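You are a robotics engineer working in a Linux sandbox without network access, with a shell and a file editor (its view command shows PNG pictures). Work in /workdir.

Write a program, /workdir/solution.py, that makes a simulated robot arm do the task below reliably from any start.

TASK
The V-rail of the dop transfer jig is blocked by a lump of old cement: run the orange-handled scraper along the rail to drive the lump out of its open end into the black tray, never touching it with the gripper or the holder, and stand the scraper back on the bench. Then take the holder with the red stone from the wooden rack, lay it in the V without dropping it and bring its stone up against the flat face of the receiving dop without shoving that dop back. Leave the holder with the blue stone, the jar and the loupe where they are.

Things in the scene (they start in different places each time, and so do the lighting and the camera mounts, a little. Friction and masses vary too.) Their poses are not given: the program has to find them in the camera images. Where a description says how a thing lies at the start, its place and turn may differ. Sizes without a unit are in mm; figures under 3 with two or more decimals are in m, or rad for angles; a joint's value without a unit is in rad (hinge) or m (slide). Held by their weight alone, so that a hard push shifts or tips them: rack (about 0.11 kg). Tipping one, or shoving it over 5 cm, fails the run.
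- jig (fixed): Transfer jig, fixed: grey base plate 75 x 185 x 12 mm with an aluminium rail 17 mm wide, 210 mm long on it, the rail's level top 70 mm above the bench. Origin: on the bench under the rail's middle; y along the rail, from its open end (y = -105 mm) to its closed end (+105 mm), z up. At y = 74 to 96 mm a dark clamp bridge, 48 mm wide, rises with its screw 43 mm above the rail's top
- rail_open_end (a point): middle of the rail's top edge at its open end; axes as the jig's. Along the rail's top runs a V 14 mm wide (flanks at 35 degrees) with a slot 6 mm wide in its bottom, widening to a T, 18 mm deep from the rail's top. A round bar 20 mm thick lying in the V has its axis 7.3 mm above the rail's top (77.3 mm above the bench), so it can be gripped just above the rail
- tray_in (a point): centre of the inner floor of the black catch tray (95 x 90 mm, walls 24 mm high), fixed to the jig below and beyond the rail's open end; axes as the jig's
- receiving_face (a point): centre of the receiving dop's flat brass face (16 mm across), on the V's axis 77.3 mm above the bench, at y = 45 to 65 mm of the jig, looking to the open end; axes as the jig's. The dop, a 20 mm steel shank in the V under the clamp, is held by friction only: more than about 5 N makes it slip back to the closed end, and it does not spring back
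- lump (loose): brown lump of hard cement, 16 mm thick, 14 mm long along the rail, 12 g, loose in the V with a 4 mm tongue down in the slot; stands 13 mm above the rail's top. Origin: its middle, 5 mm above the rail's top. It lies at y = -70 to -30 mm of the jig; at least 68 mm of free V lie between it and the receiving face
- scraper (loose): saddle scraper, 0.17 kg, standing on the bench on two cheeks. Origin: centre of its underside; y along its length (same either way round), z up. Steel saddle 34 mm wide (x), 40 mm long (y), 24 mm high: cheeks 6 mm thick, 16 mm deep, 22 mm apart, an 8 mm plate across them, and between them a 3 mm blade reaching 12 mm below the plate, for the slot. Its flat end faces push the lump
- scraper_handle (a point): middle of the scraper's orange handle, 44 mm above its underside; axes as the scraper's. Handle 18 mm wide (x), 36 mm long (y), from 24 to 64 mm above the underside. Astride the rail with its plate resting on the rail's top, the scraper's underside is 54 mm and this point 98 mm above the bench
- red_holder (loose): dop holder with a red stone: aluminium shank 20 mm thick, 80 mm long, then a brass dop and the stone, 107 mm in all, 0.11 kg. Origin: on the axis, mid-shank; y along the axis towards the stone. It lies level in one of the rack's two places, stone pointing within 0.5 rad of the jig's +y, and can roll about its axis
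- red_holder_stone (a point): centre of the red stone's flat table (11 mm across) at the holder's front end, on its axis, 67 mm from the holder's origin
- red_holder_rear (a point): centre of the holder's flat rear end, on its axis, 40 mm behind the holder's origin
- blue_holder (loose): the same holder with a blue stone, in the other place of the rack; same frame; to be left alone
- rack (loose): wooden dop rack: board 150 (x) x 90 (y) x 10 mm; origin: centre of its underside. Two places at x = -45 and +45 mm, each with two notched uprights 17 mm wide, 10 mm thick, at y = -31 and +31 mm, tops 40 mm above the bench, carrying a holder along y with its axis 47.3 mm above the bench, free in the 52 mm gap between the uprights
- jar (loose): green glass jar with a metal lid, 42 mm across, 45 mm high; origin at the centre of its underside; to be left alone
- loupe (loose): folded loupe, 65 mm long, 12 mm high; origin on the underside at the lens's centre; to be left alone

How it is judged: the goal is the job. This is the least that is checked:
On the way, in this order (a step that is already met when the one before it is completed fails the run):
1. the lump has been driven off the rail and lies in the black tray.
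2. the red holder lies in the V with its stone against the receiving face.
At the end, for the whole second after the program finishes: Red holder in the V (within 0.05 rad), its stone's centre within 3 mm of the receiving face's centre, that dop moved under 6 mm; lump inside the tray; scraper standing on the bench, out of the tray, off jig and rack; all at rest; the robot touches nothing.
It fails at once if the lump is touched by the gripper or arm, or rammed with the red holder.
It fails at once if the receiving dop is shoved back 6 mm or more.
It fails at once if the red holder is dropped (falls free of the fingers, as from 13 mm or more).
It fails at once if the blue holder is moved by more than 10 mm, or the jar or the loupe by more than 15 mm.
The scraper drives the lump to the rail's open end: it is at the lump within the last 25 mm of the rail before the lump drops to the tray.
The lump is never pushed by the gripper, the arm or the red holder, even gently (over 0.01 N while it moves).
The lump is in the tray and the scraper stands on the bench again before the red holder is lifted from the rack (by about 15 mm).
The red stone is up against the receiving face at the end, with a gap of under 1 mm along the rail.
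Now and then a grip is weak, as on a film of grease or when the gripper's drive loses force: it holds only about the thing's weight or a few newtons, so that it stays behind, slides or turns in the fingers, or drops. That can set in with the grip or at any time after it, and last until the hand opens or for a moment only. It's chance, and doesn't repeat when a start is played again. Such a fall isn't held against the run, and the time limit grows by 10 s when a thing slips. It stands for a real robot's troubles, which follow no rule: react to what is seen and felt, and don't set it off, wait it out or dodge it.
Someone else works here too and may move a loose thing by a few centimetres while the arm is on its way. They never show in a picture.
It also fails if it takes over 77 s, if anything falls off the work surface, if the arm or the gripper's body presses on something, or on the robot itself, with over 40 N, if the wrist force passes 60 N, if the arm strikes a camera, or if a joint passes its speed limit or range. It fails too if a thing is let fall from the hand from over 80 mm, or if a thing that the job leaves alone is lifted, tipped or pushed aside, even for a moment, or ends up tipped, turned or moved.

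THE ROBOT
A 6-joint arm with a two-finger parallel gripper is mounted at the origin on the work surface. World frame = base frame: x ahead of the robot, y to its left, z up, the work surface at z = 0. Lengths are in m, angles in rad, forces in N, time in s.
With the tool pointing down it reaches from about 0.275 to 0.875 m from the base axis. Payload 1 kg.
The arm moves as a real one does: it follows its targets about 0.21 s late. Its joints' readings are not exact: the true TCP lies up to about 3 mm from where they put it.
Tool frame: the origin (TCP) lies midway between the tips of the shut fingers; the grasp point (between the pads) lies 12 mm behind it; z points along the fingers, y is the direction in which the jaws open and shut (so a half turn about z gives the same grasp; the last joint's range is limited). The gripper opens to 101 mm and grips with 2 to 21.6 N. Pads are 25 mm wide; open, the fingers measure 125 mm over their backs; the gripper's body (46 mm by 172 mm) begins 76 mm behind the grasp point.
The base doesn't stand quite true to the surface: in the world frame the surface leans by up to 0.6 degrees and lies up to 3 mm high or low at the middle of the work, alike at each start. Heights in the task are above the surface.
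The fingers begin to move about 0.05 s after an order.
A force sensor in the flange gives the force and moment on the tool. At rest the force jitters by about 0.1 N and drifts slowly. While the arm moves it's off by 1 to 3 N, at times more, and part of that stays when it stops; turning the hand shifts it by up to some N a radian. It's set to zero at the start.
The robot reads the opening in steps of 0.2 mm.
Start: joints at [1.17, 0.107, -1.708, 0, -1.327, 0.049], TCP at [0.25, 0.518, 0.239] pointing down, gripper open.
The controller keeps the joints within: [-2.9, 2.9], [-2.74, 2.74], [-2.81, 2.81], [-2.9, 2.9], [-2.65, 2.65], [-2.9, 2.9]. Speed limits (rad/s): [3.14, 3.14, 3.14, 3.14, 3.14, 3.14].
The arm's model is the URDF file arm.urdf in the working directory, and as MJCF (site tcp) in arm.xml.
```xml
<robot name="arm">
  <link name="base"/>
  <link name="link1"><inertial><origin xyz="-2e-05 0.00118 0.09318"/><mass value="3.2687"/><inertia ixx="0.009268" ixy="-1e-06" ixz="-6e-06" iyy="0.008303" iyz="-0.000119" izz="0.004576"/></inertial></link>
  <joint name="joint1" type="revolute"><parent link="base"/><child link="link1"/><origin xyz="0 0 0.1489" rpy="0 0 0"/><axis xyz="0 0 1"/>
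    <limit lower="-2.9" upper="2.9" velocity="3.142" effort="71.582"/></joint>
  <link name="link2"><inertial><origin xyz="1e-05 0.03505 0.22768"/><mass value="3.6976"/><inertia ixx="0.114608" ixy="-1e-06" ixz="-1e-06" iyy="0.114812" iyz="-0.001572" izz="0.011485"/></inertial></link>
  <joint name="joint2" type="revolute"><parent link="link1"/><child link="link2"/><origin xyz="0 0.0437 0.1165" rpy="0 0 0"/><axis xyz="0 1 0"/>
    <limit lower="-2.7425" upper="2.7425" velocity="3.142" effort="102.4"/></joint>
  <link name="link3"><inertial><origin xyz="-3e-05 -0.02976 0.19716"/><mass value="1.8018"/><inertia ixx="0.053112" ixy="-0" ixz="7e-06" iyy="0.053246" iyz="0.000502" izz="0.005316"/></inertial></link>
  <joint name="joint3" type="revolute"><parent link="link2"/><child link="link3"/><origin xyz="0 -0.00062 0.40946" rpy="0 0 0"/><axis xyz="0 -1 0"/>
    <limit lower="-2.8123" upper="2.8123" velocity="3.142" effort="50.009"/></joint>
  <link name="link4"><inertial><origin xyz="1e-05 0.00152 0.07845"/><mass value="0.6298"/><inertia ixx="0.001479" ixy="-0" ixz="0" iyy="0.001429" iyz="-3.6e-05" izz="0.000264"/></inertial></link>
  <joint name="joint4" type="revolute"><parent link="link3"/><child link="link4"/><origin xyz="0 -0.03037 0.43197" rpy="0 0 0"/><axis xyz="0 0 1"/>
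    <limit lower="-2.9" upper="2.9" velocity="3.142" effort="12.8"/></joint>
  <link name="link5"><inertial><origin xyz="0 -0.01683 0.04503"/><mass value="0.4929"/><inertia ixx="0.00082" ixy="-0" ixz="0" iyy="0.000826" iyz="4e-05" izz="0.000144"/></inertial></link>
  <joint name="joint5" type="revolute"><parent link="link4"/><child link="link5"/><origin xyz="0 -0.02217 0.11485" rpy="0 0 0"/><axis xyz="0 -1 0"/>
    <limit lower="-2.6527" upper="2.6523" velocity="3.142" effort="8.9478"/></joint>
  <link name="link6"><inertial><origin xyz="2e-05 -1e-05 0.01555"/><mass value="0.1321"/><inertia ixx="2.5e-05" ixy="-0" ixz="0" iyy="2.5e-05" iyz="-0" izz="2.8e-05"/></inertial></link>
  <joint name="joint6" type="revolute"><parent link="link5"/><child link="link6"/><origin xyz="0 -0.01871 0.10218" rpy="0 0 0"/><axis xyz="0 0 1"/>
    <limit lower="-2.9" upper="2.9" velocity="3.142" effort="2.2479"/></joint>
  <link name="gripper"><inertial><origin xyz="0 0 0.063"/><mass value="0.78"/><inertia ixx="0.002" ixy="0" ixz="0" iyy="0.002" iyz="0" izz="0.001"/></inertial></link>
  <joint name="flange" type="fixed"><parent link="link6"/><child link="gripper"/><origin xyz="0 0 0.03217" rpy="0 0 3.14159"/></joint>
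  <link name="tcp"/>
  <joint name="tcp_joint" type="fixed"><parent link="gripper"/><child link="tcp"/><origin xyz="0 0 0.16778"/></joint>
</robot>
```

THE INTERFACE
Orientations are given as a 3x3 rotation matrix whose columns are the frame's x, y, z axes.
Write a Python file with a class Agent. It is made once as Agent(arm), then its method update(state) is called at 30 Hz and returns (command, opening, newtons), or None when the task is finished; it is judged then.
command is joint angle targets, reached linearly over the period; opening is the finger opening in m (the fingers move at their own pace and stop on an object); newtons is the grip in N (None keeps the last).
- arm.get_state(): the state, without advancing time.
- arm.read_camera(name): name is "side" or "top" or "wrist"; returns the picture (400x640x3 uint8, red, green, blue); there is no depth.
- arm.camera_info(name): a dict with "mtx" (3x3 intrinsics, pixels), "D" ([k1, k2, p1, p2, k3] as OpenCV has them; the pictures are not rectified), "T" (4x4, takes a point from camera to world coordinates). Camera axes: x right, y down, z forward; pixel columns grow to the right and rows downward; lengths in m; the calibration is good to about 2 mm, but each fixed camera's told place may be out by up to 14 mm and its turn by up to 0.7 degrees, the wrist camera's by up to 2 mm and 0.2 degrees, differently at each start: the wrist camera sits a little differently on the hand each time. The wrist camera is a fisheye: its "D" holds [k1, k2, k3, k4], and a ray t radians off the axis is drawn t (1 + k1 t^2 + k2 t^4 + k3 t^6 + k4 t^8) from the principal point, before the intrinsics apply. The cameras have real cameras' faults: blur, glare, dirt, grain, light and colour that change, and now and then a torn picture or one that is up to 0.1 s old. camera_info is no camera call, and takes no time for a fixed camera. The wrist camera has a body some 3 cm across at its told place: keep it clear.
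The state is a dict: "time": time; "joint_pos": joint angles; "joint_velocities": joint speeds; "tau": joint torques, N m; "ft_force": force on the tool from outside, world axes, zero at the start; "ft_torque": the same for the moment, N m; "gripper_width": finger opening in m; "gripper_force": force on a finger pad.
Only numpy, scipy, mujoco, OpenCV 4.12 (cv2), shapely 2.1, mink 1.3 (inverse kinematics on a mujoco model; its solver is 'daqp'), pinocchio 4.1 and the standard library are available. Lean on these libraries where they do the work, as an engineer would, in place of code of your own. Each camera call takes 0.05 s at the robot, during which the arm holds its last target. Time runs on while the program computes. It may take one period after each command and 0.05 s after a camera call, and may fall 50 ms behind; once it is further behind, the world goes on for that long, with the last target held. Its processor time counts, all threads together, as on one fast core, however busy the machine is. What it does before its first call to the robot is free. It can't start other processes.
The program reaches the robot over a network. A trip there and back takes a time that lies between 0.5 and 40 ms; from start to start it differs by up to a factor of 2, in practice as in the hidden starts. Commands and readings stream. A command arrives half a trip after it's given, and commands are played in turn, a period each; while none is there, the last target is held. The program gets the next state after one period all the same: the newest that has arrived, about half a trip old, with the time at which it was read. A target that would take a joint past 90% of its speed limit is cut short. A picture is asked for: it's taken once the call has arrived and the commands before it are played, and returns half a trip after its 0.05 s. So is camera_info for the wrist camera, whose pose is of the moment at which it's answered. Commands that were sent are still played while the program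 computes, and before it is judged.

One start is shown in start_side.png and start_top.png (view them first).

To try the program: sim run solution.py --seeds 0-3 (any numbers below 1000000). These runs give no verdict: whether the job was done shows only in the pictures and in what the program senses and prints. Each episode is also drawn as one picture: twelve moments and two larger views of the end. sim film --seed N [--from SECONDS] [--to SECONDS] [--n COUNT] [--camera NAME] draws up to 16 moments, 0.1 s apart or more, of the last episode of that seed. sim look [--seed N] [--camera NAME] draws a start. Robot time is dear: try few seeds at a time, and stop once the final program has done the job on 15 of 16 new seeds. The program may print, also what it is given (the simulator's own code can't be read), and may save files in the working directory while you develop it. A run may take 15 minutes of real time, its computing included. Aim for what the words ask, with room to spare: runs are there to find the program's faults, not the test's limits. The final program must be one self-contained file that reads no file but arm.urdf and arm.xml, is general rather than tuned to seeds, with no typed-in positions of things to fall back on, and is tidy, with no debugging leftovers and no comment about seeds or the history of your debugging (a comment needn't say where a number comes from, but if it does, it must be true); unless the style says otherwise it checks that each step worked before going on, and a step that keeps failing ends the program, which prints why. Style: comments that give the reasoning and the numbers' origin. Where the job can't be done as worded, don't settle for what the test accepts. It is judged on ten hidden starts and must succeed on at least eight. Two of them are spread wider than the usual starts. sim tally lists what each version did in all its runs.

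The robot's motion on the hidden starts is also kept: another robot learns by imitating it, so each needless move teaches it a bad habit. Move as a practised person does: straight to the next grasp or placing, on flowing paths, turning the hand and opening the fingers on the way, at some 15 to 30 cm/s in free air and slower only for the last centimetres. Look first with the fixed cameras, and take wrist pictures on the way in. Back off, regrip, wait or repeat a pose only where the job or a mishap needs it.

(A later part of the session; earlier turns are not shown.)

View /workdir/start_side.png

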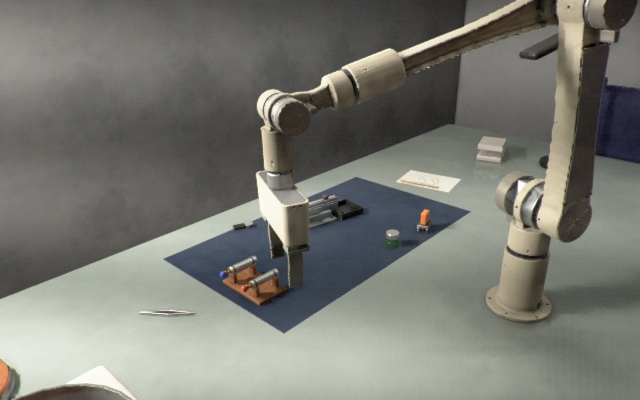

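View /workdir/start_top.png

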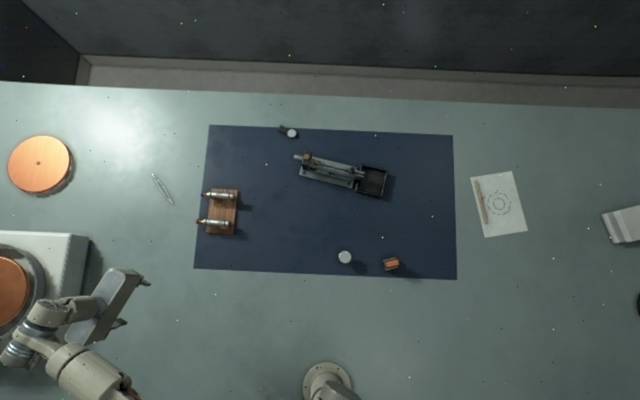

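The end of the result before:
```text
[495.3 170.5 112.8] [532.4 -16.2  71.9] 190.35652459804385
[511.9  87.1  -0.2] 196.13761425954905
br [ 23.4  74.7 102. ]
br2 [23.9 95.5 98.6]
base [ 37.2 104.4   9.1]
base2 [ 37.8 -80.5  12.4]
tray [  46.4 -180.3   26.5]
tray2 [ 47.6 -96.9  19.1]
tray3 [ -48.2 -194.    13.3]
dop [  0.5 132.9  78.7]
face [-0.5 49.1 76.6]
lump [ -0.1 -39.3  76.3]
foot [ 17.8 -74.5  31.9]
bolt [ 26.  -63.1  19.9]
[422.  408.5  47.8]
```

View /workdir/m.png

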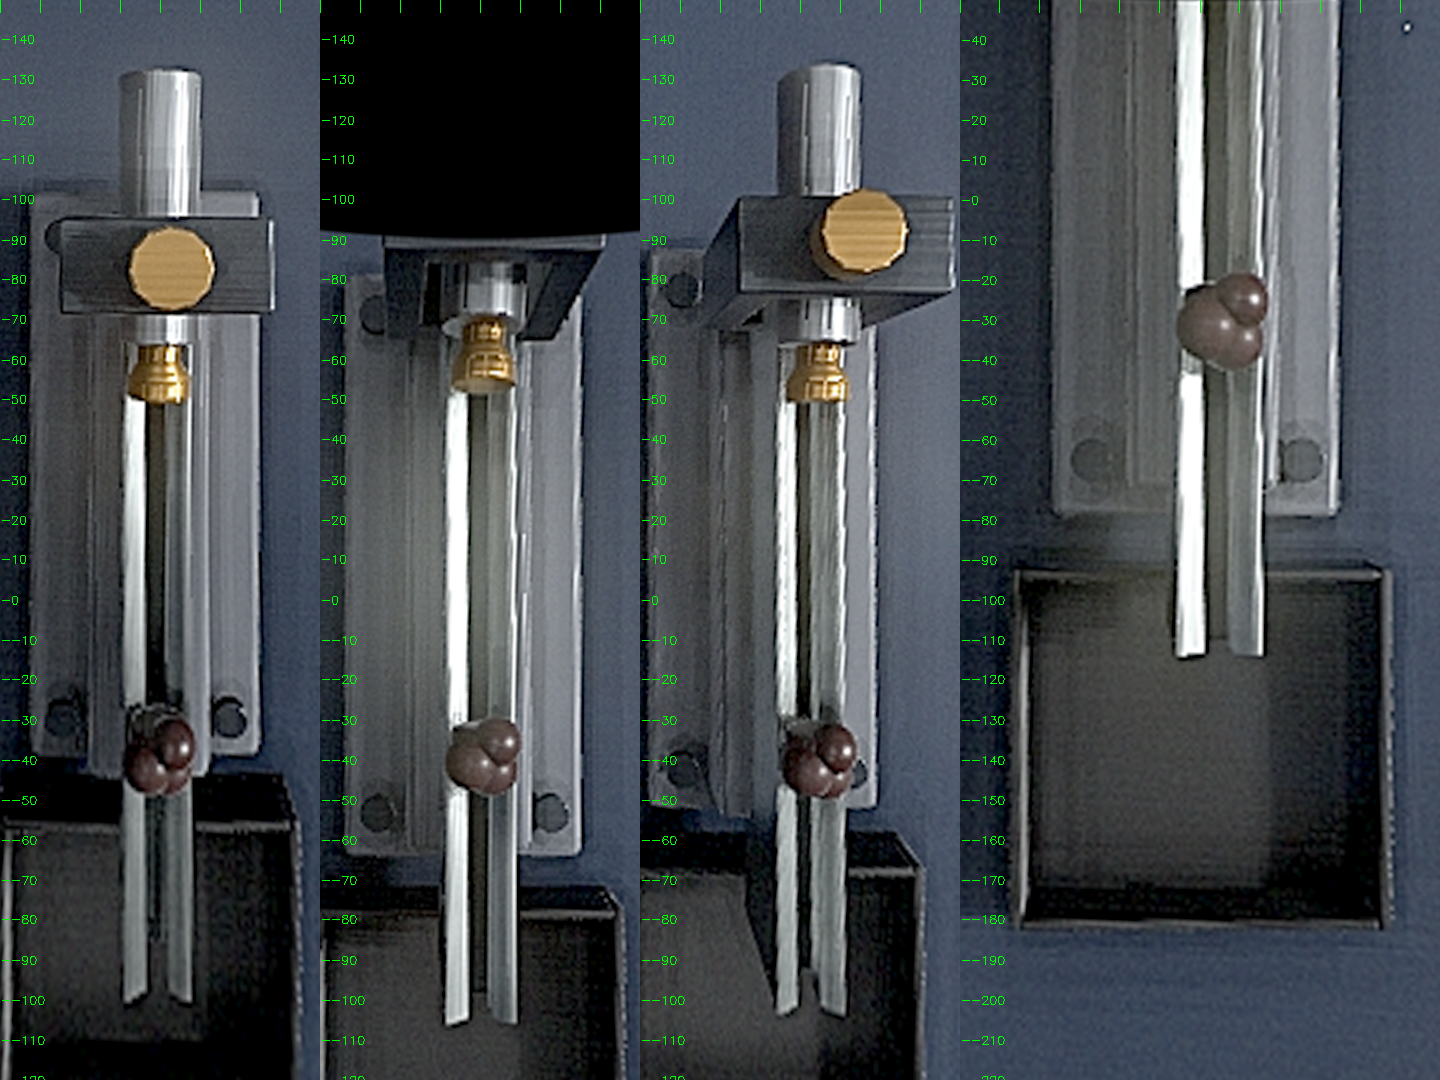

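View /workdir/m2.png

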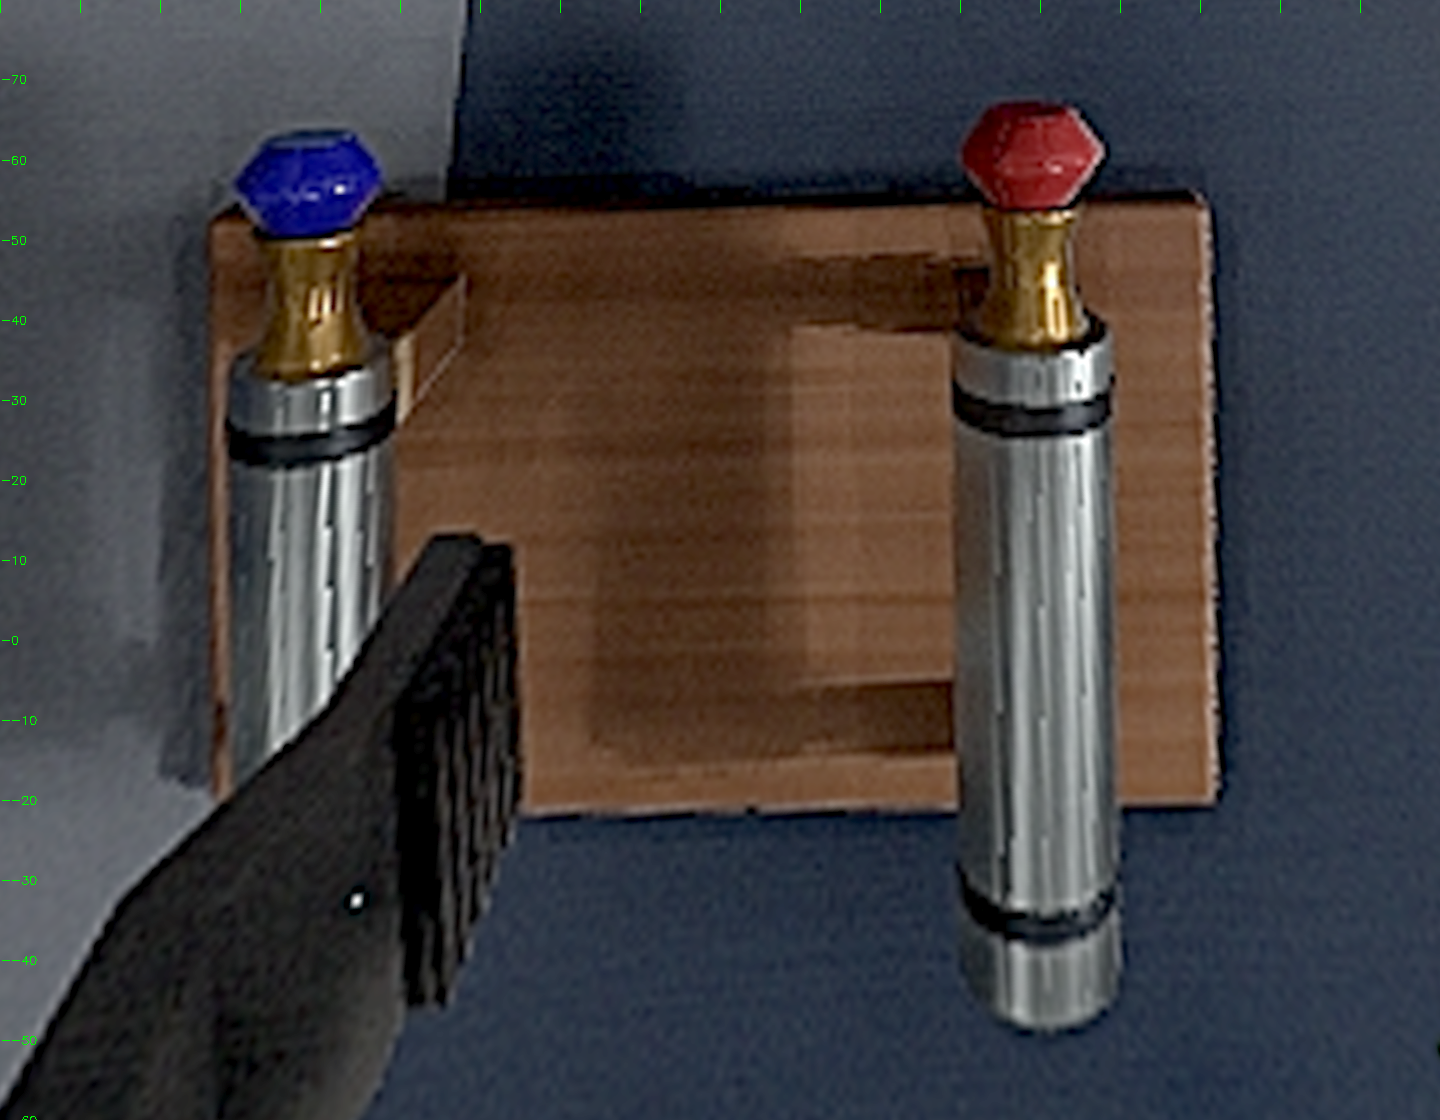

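```bash
cd /workdir; cat > dev/vis.py <<'E'
import itertools

import cv2
import mink
import mujoco
import numpy as np
from scipy.spatial import ConvexHull
from scipy.spatial.transform import Rotation

cv2.setNumThreads(1)

MM = 1e-3
UP = np.array([0.0, 0.0, 1.0])


# ---------------------------------------------------------------- poses

def pose(position=(0, 0, 0), rotvec=(0, 0, 0)):
    T = np.eye(4)
    T[:3, :3] = cv2.Rodrigues(np.array(rotvec, float))[0]
    T[:3, 3] = position
    return T


def shift(x=0.0, y=0.0, z=0.0):
    return pose((x, y, z))


def turn(yaw):
    return pose(rotvec=(0, 0, yaw))


def inv(T):
    return np.linalg.inv(T)


def apply(T, points):
    return np.asarray(points) @ T[:3, :3].T + T[:3, 3]


def offset(A, B):
    """Pose B seen from pose A, as position and rotation vector."""
    D = inv(A) @ B
    return np.r_[D[:3, 3], cv2.Rodrigues(D[:3, :3])[0].ravel()]


def wrap(angle):
    return (angle + np.pi) % (2 * np.pi) - np.pi


def yaw_of(T):
    """Turn about the vertical of a thing whose y axis is about level."""
    return np.arctan2(-T[0, 1], T[1, 1])


# ---------------------------------------------------------------- shapes of the things

# Colours (red, green, blue) roughly as the cameras show them. Matching is by normalised
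# correlation, so only their differences count.
MAT, BLACK, DARK, GREY, METAL = (50, 62, 85), (38, 38, 38), (60, 62, 66), (100, 105, 112), (150, 155, 158)
BRASS, ORANGE, WOOD = (180, 140, 65), (200, 105, 55), (135, 90, 60)
RED, BLUE, BROWN = (170, 35, 40), (35, 35, 170), (85, 55, 50)

# For strongly coloured parts: the mix of channels that falls on leaving the part's outline.
HUES = {BRASS: (0.6, 0.4, -1.0), ORANGE: (1.0, -0.3, -0.7), RED: (1.0, -0.8, -0.2)}


def box(x, y, z, colour, chamfer=0.0):
    """A convex part as (corners in m, colour), from its extents in mm."""
    corners = np.array(list(itertools.product(x, y, z)), float)
    if chamfer:
        inward = chamfer * np.sign(corners.mean(0) - corners)
        corners = np.vstack([corners + inward * (1 - axis) for axis in np.eye(3)])
    return corners * MM, colour


def lathe(profile, colour, centre=(0, 0, 0), upright=False):
    """A convex round part from (station, radius) pairs in mm, along y or upright."""
    angles = np.arange(20) * np.pi / 10
    points = np.array([(r * np.cos(a), s, r * np.sin(a)) for s, r in profile for a in angles])
    return ((points[:, [0, 2, 1]] if upright else points) + centre) * MM, colour


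def moved(parts, T):
    return [(apply(T, corners), colour) for corners, colour in parts]


class Solid:
    """Convex parts that can hide what lies behind them."""

    def __init__(self, parts):
        self.parts = parts
        self.hulls = [ConvexHull(corners) for corners, _ in parts]
        planes = [np.unique(hull.equations.round(6), axis=0) for hull in self.hulls]
        self.planes = np.vstack(planes)
        self.first_plane = np.cumsum([0] + [len(p) for p in planes[:-1]])

    def hides(self, points, eye):
        """Whether the sight line to each point cuts a part (all in the solid's frame)."""
        # The parts are shrunk by 0.2 mm so that they don't hide their own edges.
        at_point = points @ self.planes[:, :3].T + self.planes[:, 3] + 0.2 * MM
        slope = (eye - points) @ self.planes[:, :3].T + 1e-12
        crossing = -at_point / slope
        enter = np.maximum.reduceat(np.where(slope < 0, crossing, 0), self.first_plane, axis=1)
        leave = np.minimum.reduceat(np.where(slope > 0, crossing, 1), self.first_plane, axis=1)
        return (np.maximum(enter, 0) < np.minimum(leave, 1)).any(1)


class Model(Solid):
    """A solid with sample points along its edges. `level` is the height of its most telling
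    features in its own frame; the `plain` parts are painted and hide, but give no edges."""

    def __init__(self, parts, level, plain=(), spacing=3.0):
        super().__init__(list(parts) + list(plain))
        self.level = level
        rows = []
        for (corners, colour), hull in zip(parts, self.hulls):
            for i, j in ((i, j) for i, near in enumerate(hull.neighbors) for j in near if i < j):
                n1, n2 = hull.equations[[i, j], :3]
                if n1 @ n2 > 0.999:
                    continue
                a, b = corners[np.intersect1d(hull.simplices[i], hull.simplices[j])]
                length = np.linalg.norm(b - a)
                count = max(1, round(length / (spacing * MM)))
                for u in (np.arange(count) + 0.5) / count:
                    rows.append((a + u * (b - a), (b - a) / length, n1, n2, HUES.get(colour, (0, 0, 0))))
        self.points, self.tangents, self.n1, self.n2, self.hues = np.array(rows).transpose(1, 0, 2)
        # Creases blunter than 50 degrees (chamfers, facets) show too faintly to be used.
        self.sharp = (self.n1 * self.n2).sum(1) < np.cos(np.radians(50))

    def edges(self, eye):
        """Indices of the edge points that show from `eye`, and which are on a part's outline."""
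        sight = eye - self.points
        front1, front2 = (sight * self.n1).sum(1) > 0, (sight * self.n2).sum(1) > 0
        outline = front1 != front2
        index = np.flatnonzero(outline | (front1 & front2 & self.sharp))
        index = index[~self.hides(self.points[index], eye)]
        return index, outline[index]


# Sizes are the task's where it gives them; the others (knob, bridge height, the rail's foot,
# where plate and tray lie, the profiles of dops and stone) were measured in wrist pictures.
RAIL_TOP, RAIL_END, V_AXIS = 70 * MM, -105 * MM, 77.3 * MM
RACK_AXIS, SHANK_RADIUS, STONE_AHEAD = 47.3 * MM, 10 * MM, 67 * MM
SCRAPER_HALF, ASTRIDE = 20 * MM, 54 * MM
TRAY_X, TRAY_Y = (-47.5, 47.5), (-182, -92)


def rail_half(side):
    section = [(3, 52), (3, 67.2), (7, 70), (8.5, 70), (8.5, 52)]
    return np.array([(side * x, y, z) for x, z in section for y in (-105, 105)]) * MM, METAL


def dop_parts():
    """The receiving dop, from the centre of its face."""
    return [lathe([(0, 8), (4, 8), (9, 5)], BRASS), lathe([(9, 5), (14, 5)], BRASS),
            lathe([(14, 10), (84, 10)], METAL)]


def holder_parts(stone):
    shank = [(-40, -32.5, METAL), (-32.5, -29.5, BLACK), (-29.5, 29.5, METAL),
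             (29.5, 32.5, BLACK), (32.5, 40, METAL)]
    return [lathe([(a, 10), (b, 10)], colour) for a, b, colour in shank] + [
        lathe([(40, 7), (47, 5)], BRASS), lathe([(47, 5), (54, 5.7)], BRASS),
        lathe([(54, 5), (60.5, 8.8), (67, 5.5)], stone)]


def rack_model(red_side):
    """The rack with both holders, from the red holder's origin."""
    board = moved([box((-75, 75), (-45, 45), (0, 10), WOOD)], shift(-red_side * 45 * MM, 0, -RACK_AXIS))
    return Model(holder_parts(RED), 0, board + moved(holder_parts(BLUE), shift(-red_side * 90 * MM)))


JIG = Model([box((-37.5, 37.5), (-80, 105), (0, 12), GREY), rail_half(-1), rail_half(1),
             box((-24, 24), (74, 96), (90, 100), DARK), box(TRAY_X, TRAY_Y, (0, 24), BLACK),
             lathe([(107, 9), (113, 9)], BRASS, (0, 85, 0), upright=True)], RAIL_TOP,
            [box((-18, 18), (-74, 105), (12, 32), GREY), box((-8.5, 8.5), (-105, 105), (32, 52), DARK),
             box((-24, 24), (74, 96), (50, 90), DARK), lathe([(62, 10), (140, 10)], METAL, (0, 0, 77.3))],
            spacing=4.0)
CLAMP = Solid([box((-25, 25), (73, 97), (88, 101), DARK), box((-10, 10), (75, 95), (101, 114), BRASS)])
DOP = Model(dop_parts(), 0, spacing=2.0)
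LUMP = Model([box((-8, 8), (-8, 8), (-5, 8), BROWN, chamfer=4)], 3 * MM)
SCRAPER = Model([box((-9, 9), (-18, 18), (24, 64), ORANGE, chamfer=1.5), box((-17, 17), (-20, 20), (16, 24), GREY),
                 box((-17, -11), (-20, 20), (0, 16), DARK), box((11, 17), (-20, 20), (0, 16), DARK)],
                60 * MM, spacing=2.0)
HOLDER = Model(holder_parts(RED), 0)
RACKS = [rack_model(-1), rack_model(1)]

# The hand as the wrist camera sees it, in the tool frame, a little oversize.
PALM = Solid([box((-26, 26), (-90, 90), (-130, -76), DARK)])
FINGERS = {side: Solid([box((-15, 15), (-side, 10 * side), (-30, 2), DARK),
                        box((-17, 17), (0, 17 * side), (-80, -22), DARK)]) for side in (-1, 1)}


# ---------------------------------------------------------------- finding things in pictures

class View:
    """A picture with the camera that took it, and the (solid, pose) pairs that block its sight."""

    def __init__(self, picture, info, T, blockers=()):
        # The slight blur takes out grain and the halos of the cameras' sharpening.
        self.picture = cv2.GaussianBlur(picture.astype(np.float32), (0, 0), 0.8)
        self.K, self.D = np.array(info["mtx"], float), np.array(info["D"], float)
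        self.T, self.eye, self.blockers = T, T[:3, 3], list(blockers)

    def project(self, points):
        local = ((points - self.eye) @ self.T[:3, :3]).reshape(1, -1, 3)
        local[..., 2] = np.maximum(local[..., 2], 1e-3)
        lens = cv2.fisheye if len(self.D) == 4 else cv2
        pixels = lens.projectPoints(local, np.zeros(3), np.zeros(3), self.K, self.D)[0]
        return pixels.reshape(*points.shape[:-1], 2)

    def sample(self, pixels):
        return cv2.remap(self.picture, pixels.astype(np.float32), None, cv2.INTER_LINEAR,
                         borderMode=cv2.BORDER_REPLICATE)

    def shows(self, points, blockers=()):
        pixels = self.project(points)
        seen = ((pixels > 4) & (pixels < np.array(self.picture.shape[1::-1]) - 5)).all(1)
        for solid, T in self.blockers + list(blockers):
            back = inv(T)
            seen &= ~solid.hides(apply(back, points), apply(back, self.eye))
        return seen

    def plan(self, centre, half, cell):
        """The picture laid out on the level plane through `centre`: columns along x, rows along y.
        The lens is smooth, so every fourth cell is projected and the rest interpolated."""
        n = np.ceil(np.asarray(half) / cell / 2).astype(int)
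        x, y = [(np.arange(k) - (k - 1) / 2) * 4 * cell for k in n + 2]
        grid = centre + np.stack([*np.meshgrid(x, y), np.zeros((len(y), len(x)))], -1)
        pixels = cv2.resize(self.project(grid), None, fx=4, fy=4)
        return self.sample(pixels[4:-4, 4:-4])


def contrasts(picture):
    """Brightness, red against green and yellow against blue. Colour is weighted up, as
    glints and shadows change it less than they do brightness."""
    mix = np.array([[0.2, 0.2, 0.2], [2.0, -2.0, 0.0], [0.7, 0.7, -1.4]], np.float32)
    return cv2.transform(picture, mix)


def paint(model, T, eye, centre, cell, ground):
    """The model at pose T as `View.plan` would show it, with a margin of `ground` colour.
    Returns the painting and the place of its middle relative to `centre`."""
    outlines = []
    for corners, colour in model.parts:
        points = apply(T, corners)
        flat = eye + (points - eye) * ((centre[2] - eye[2]) / (points[:, 2:] - eye[2]))
        outlines.append((points[:, 2].max(), (flat - centre)[:, :2] / cell, colour))
    every = np.vstack([flat for _, flat, _ in outlines])
    middle = (every.min(0) + every.max(0)) / 2
    size = np.ceil(np.ptp(every, axis=0) + 16 * MM / cell).astype(int)
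    canvas = np.full((3 * size[1], 3 * size[0], 3), ground, np.uint8)
    for _, flat, colour in sorted(outlines, key=lambda outline: outline[0]):
        corners = np.round((flat - middle + size / 2) * 3 - 0.5).astype(np.int32)
        cv2.fillConvexPoly(canvas, cv2.convexHull(corners), colour)
    return cv2.resize(canvas, tuple(size), interpolation=cv2.INTER_AREA).astype(np.float32), middle * cell


def find(view, model, rest, yaws, reach, cell, ground=MAT):
    """Coarse search: the model, lying as at pose `rest`, is turned by each of `yaws` and slid up
    to `reach` over the bench. Returns the best correlation and its pose."""
    centre = apply(rest, (0, 0, model.level))
    paintings = []
    for yaw in yaws:
        T = shift(*centre) @ turn(yaw) @ shift(*-centre) @ rest
        paintings.append((T, *paint(model, T, view.eye, centre, cell, ground)))
    extent = np.max([np.array(p.shape[1::-1]) * cell / 2 + abs(middle) for _, p, middle in paintings], 0)
    plan = contrasts(view.plan(centre, extent + reach, cell))
    best = (-1.0, rest)
    for T, painting, middle in paintings:
        scores = cv2.matchTemplate(plan, contrasts(painting), cv2.TM_CCOEFF_NORMED)
        x, y = [(np.arange(n) - (n - 1) / 2) * cell - m for n, m in zip(scores.shape[::-1], middle)]
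        within_x, within_y = np.broadcast_to(reach, 2) + cell
        scores[abs(y) > within_y] = scores[:, abs(x) > within_x] = -1
        _, score, _, (column, row) = cv2.minMaxLoc(scores)
        if score > best[0]:
            best = (score, shift(x[column], y[row]) @ T)
    return best


def fit(view, model, guess, spread, reach=6.0, blockers=()):
    """Fine pose: pulls the model's edges onto the picture's, looking `reach` pixels to each side.
    `spread` is how far (m, rad, in the model's axes) the truth may lie from `guess`.
    Returns the share of the edge points that found an edge, and the pose."""
    T, weight_of_guess = guess, np.diag(np.asarray(spread, float) ** -2)
    for window in (reach, reach / 2, 1.5):
        index, outline = model.edges(apply(inv(T), view.eye))
        seen = view.shows(apply(T, model.points[index]), blockers)
        index, outline = index[seen], outline[seen]
        if len(index) < 15:
            return 0.0, guess
        points = model.points[index]
        pixels = view.project(apply(T, points + 1e-4 * np.vstack([np.zeros(3), np.eye(3)])[:, None]))
        motion = (pixels[1:] - pixels[0]).transpose(1, 2, 0) / 1e-4    # pixels per m, model axes
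        along = np.einsum("nij,nj->ni", motion, model.tangents[index])
        along /= np.linalg.norm(along, axis=1, keepdims=True) + 1e-9
        normal = along[:, ::-1] * (1, -1)
        gradient = np.einsum("ni,nij->nj", normal, motion)
        outward = np.where((gradient * (model.n1 + model.n2)[index]).sum(1) < 0, -1, 1)[:, None]
        normal, gradient = normal * outward, gradient * outward
        J = np.hstack([gradient, np.cross(points, gradient)])

        # Edge strength along each normal, averaged over three lines side by side.
        stations = np.arange(-window - 2, window + 2.1, 0.5)
        line = pixels[0][:, None] + stations[:, None] * normal[:, None]
        colours = sum(view.sample(line + k * along[:, None]) for k in (-1.2, 0, 1.2)) / 3
        fall, stations = colours[:, :-2] - colours[:, 2:], stations[1:-1]
        hue = model.hues[index] * outline[:, None]
        strength = np.where(hue.any(1)[:, None], np.einsum("nsc,nc->ns", fall, hue).clip(0),
                            np.linalg.norm(fall, axis=2) / 1.7)
        # Candidates are the local peaks, placed by a parabola. A step of a few grey levels per
        # pixel is grain; the vote saturates above that, so that glints can't outvote plain edges.
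        before, here, after = strength[:, :-2], strength[:, 1:-1], strength[:, 2:]
        peak = (here > before) & (here >= after)
        places = stations[1:-1] + 0.25 * peak * (after - before) / (2 * here - before - after + 1e-6)
        votes = peak * here ** 2 / (here ** 2 + 25) * here / (here.max(1, keepdims=True) + 1e-6)

        step, drift = np.zeros(6), offset(guess, T)
        for tolerance in np.geomspace(window / 1.5, max(window / 4, 0.7), 5):
            pull = votes * np.exp(-0.5 * ((places - (J @ step)[:, None]) / tolerance) ** 2)
            total = pull.sum(1) + 1e-9
            wanted = (pull * places).sum(1) / total
            weight = total / (total + 0.15)
            # Neighbouring points err alike, so each counts as good to 1.5 pixels only.
            JW = J.T * weight / 1.5 ** 2
            step = np.linalg.solve(JW @ J + weight_of_guess, JW @ wanted - weight_of_guess @ drift)
        T = T @ pose(step[:3], step[3:])
    return weight.mean(), T
E
cat > dev/ov.py <<'E'
import cv2,numpy as np
def overlay(V,view,items,k=3,size=None,raw=None):
    pts=[]
    for m,T in items:
        i,o=m.edges(V.apply(V.inv(T),view.eye)); W=V.apply(T,m.points[i]); pts.append(view.project(W)[view.shows(W)])
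    p=np.vstack(pts); 
    if not len(p): p=np.array([[320,200.]])
    c=(p.min(0)+p.max(0))/2; size=size or (480,640)
    k=min(5,*(np.array(size)/(np.ptp(p,axis=0)+30)))
    M=np.array([[k,0,size[0]/2-k*c[0]],[0,k,size[1]/2-k*c[1]]])
    im=cv2.warpAffine((255*(view.picture[...,::-1]/255).clip(0,1)**.7).astype(np.uint8),M,size,flags=cv2.INTER_CUBIC)
    for u in p@M[:,:2].T+M[:,2]: cv2.circle(im,(int(u[0]*16),int(u[1]*16)),16,(0,255,0),-1,cv2.LINE_AA,4)
    return im
def sheet(ims,n,name='m.png'):
    ims=list(ims)
    while len(ims)%n: ims.append(ims[0]*0)
    cv2.imwrite(name,np.vstack([np.hstack(ims[i:i+n]) for i in range(0,len(ims),n)]))
E
cat > dev/a4.py <<'E'
import sys; sys.path.insert(0,'dev')
import vis as V,pickle,glob,time
from vis import *; from ov import *
np.set_printoptions(precision=1,suppress=True,linewidth=200)
ims=[]
for f in sorted(glob.glob('data/t_*')):
    p=pickle.load(open(f,'rb'))[0]; v=View(p['im'],p['info'],p['info']['T']); t=time.process_time(); it=[]
    s,J=find(v,JIG,shift(.55,0),np.arange(-3.1,3.1,.2),(.3,.45),.006); s2,J=find(v,JIG,J,np.arange(-.12,.13,.04),.02,.003); t1=time.process_time()
    s3,S=find(v,SCRAPER,shift(.55,0),np.arange(-1.5,1.6,.3),(.3,.45),.004); s4,S=find(v,SCRAPER,S,np.arange(-.3,.31,.1),.01,.002);t2=time.process_time()
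    r=[]
    for R in RACKS:
        a,H=find(v,R,shift(.55,0,RACK_AXIS)@turn(yaw_of(J)),np.arange(-.6,.61,.2),(.3,.5),.005); r.append(find(v,R,H,np.arange(-.12,.13,.04),.012,.002))
    H=max(r,key=lambda x:x[0])[1]
    print('%.2f %.2f | %.2f %.2f | %.2f %.2f'%(s,s2,s3,s4,r[0][0],r[1][0]),'t %.2f %.2f %.2f'%(t1-t,t2-t1,time.process_time()-t2),J[:2,3]*1e3,round(yaw_of(J),2),S[:2,3]*1e3,round(yaw_of(S),2),H[:2,3]*1e3,round(yaw_of(H),2))
    JIG2=Model(JIG.parts[:6],0,spacing=25);
    ims.append(overlay(V,v,[(JIG2,J),(Model(SCRAPER.parts[:1],0,spacing=20),S),(Model(HOLDER.parts[-1:],0,spacing=25),H)],size=(480,300)))
sheet(ims,4)
P,L=pickle.load(open('data/s1.pkl','rb')); ims=[]
def mk(p): return View(p['im'],p['info'],p['info']['T'],[(PALM,p['Tt'])]+[(FINGERS[s],p['Tt']@shift(0,s*p['st']['gripper_width']/2)) for s in (-1,1)])
def rep(n,s,q,T,t): print(n,'%.2f %.2f'%(s,q),T[:3,3]*1e3,Rotation.from_matrix(T[:3,:3]).as_euler('xyz')*1e3,'ms',np.diff(t)*1e3)
pt=time.process_time
for k in range(5,14):
    v=mk(P[k]); t=[pt()]; s,J=find(v,JIG,shift(.50,.1)@turn(.15),np.arange(-.09,.1,.03),.035,.002); t+=[pt()]
    q,J=fit(v,JIG,J,[.005,.005,.004,.006,.006,.05]); t+=[pt()]; rep('jig',s,q,J,t)
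    s,D=find(v,DOP,J@shift(0,.055,V_AXIS),[0],.012,.001,GREY); D=J@shift(0,(inv(J)@D)[1,3],V_AXIS)
    q,D=fit(v,DOP,D,[3e-4,.005,3e-4,1e-3,1e-3,1e-3],blockers=[(CLAMP,J)]); 
    s2,Lp=find(v,LUMP,J@shift(0,-.05,.075),[0],(.015,.04),.001,METAL)
    print('    dop %.2f %.2f'%(s,q),offset(J,D)[:3]*1e3,'lump %.2f'%s2,offset(J,Lp)[:3]*1e3)
    if k in(5,6,7,9,11): ims.append(overlay(V,v,[(JIG,J),(DOP,D)],size=(380,640)))
for k in (3,4,12):
    v=mk(P[k]); t=[pt()]; s,J=find(v,HOLDER,shift(.44,.36,.047),np.arange(-.2,.21,.05),.05,.002,WOOD); t+=[pt()]
    q,J=fit(v,HOLDER,J,[.005,.005,.004,.006,.001,.05]); t+=[pt()]; rep('hold',s,q,J,t)
    if k<5:ims.append(overlay(V,v,[(HOLDER,J)],size=(380,640)))
for k in (14,15,16,17,19):
    v=mk(P[k]); t=[pt()]; s,J=find(v,SCRAPER,shift(.46,-.22),np.arange(-.4,.41,.1),.05,.002); t+=[pt()]
    q,J=fit(v,SCRAPER,J,[.005,.005,.004,.006,.006,.1]); t+=[pt()]; rep('scr',s,q,J,t)
    if k in(15,16,19):ims.append(overlay(V,v,[(SCRAPER,J)],size=(380,640)))
sheet(ims,5,'m2.png')
E
OMP_NUM_THREADS=1 python dev/a4.py
```

View /workdir/m.png

View /workdir/m2.png

```text
0.79 0.78 | 0.88 0.90 | 0.75 0.70 t 0.25 0.10 0.20 [543.9  -8.3] -0.14 [ 494.4 -338.2] -0.3 [411.8 342.4] 0.42
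0.70 0.79 | 0.87 0.86 | 0.77 0.72 t 0.24 0.09 0.19 [570.1  57.7] -0.18 [ 346.9 -213.5] -0.1 [347. 289.] 0.26
0.53 0.57 | 0.86 0.88 | 0.72 0.76 t 0.24 0.09 0.18 [ 517.6 -103.6] -0.18 [ 474.3 -336.8] -0.2 [552.3 277.1] -0.06
0.74 0.73 | 0.89 0.89 | 0.72 0.78 t 0.24 0.09 0.19 [648.6 -38.2] -0.06 [ 490.9 -234.6] -0.2 [508.8 372.6] 0.26
0.62 0.65 | 0.86 0.87 | 0.72 0.78 t 0.24 0.10 0.18 [685.   26.8] -0.1 [ 458.5 -187.1] -0.3 [462.6 265.1] 0.06
0.66 0.72 | 0.89 0.89 | 0.77 0.71 t 0.25 0.09 0.18 [597.   39.7] -0.22 [ 561.  -199.3] 0.2 [420.  361.4] 0.26
0.57 0.65 | 0.89 0.89 | 0.75 0.81 t 0.24 0.09 0.18 [605.5  78.4] -0.18 [ 416.1 -195.5] -0.3 [600.5 290.3] 0.22
0.71 0.71 | 0.88 0.89 | 0.79 0.72 t 0.25 0.10 0.18 [564.5 -14.9] -0.14 [ 503.7 -261. ] -0.4 [501.9 336. ] 0.06
0.70 0.70 | 0.90 0.89 | 0.82 0.78 t 0.24 0.09 0.19 [628.1  24.2] 0.1 [ 401.4 -282.8] -0.6 [464.5 273.5] -0.3
0.73 0.75 | 0.86 0.88 | 0.75 0.70 t 0.24 0.09 0.18 [529.4  55.5] 0.06 [ 503.7 -263.1] -0.1 [459.3 364.9] -0.06
0.62 0.63 | 0.88 0.89 | 0.76 0.68 t 0.25 0.09 0.18 [557.4  85.6] 0.14 [ 422.3 -274.7] -0.3 [367.2 321. ] 0.1
0.78 0.81 | 0.88 0.89 | 0.74 0.81 t 0.24 0.10 0.18 [667.4 169.1] 0.14 [ 404.4 -254.8] -0.2 [441.8 275.8] -0.14
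0.73 0.72 | 0.86 0.87 | 0.65 0.71 t 0.24 0.10 0.20 [621.9  23. ] -0.06 [ 350.5 -311.3] -0.6 [420.2 415.8] 0.14
0.80 0.81 | 0.87 0.88 | 0.72 0.78 t 0.24 0.09 0.19 [650.9 -32.4] -0.06 [ 482.5 -199.6] 0.0 [446.9 307.8] -0.14
0.68 0.71 | 0.87 0.88 | 0.59 0.63 t 0.25 0.10 0.19 [714.8  50.1] -0.1 [ 498.7 -173.6] -0.2 [525.3 427.2] 0.3
0.69 0.79 | 0.87 0.89 | 0.77 0.83 t 0.24 0.10 0.19 [683.1  62.5] -0.18 [ 417.5 -246.7] -0.3 [498.2 311.4] -0.18
jig 0.73 0.78 [511.6  85.7  -0.9] [ -8.1   3.5 195.3] ms [39.6 18.3]
    dop 0.43 0.57 [-0.  51.6 77.3] lump 0.50 [  0.4 -38.5  75.1]
jig 0.71 0.76 [511.8  85.8  -1. ] [-10.    3.8 195. ] ms [41.1 16.4]
    dop 0.45 0.57 [-0.1 51.6 77.3] lump 0.44 [ -0.  -38.1  75.1]
jig 0.68 0.71 [511.7  86.1  -0.4] [ -9.6  -3.8 194.8] ms [40.2 17.5]
    dop 0.42 0.58 [-0.1 51.8 77.3] lump 0.53 [ -0.  -39.2  75.1]
jig 0.59 0.62 [513.2  85.4  -3.9] [-13.    4.3 188.7] ms [40.1 17.2]
    dop 0.32 0.60 [-0.1 51.3 77.2] lump 0.35 [  9.1 -16.4  75.5]
jig 0.53 0.70 [512.1  86.   -2.1] [  6.    5.3 198.8] ms [41.9 17.9]
    dop 0.60 0.70 [-0.1 53.8 77.3] lump 0.45 [  0.8 -36.6  74.9]
jig 0.50 0.69 [512.3  86.7  -4.4] [  6.6   2.7 201.7] ms [43.6 16.2]
    dop 0.13 0.00 [ 0.  43.9 77.3] lump 0.45 [  1.1 -34.9  74.9]
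jig 0.58 0.72 [511.9  85.3  -2.6] [ -0.6   3.  197. ] ms [38.4 13.7]
    dop 0.55 0.35 [ 0.2 68.3 77.3] lump 0.41 [ -0.4 -40.5  75. ]
jig 0.60 0.63 [517.8  85.7  -3. ] [-10.3   7.  197.4] ms [39.9 19.5]
    dop 0.30 0.63 [-0.2 51.4 77.2] lump 0.55 [ -0.2 -39.3  75.1]
jig 0.65 0.61 [516.5  86.1  -1.1] [ -5.1   5.9 198.3] ms [39.4 20. ]
    dop 0.36 0.67 [ 0.1 51.4 77.3] lump 0.55 [  0.2 -38.3  75.1]
hold 0.46 0.61 [427.2 346.3  39.7] [ -0.2   0.  105.5] ms [27.7 11.8]
hold 0.45 0.61 [427.9 346.4  41.7] [ -0.4   0.  116.5] ms [27.9 11.9]
hold 0.39 0.72 [430.6 348.8  46.5] [  0.2   0.  122.6] ms [30.3 10.6]
scr 0.95 0.73 [ 476.3 -252.8   -6.3] [ -1.9   0.1 -65.3] ms [22.2 10.4]
scr 0.93 0.75 [ 477.1 -252.7   -4.8] [  1.3  -4.4 -53.2] ms [22.5 10.4]
scr 0.90 0.71 [ 475.6 -252.6   -3.4] [  0.9   1.5 -76.4] ms [25.   9.4]
scr 0.68 0.41 [ 473.5 -251.    -0.3] [ -0.3   0.5 395.3] ms [26.8  7.7]
scr 0.90 0.69 [ 484.2 -259.1   -8.6] [  2.1  -6.8 -52.7] ms [26.3 10.3]
```

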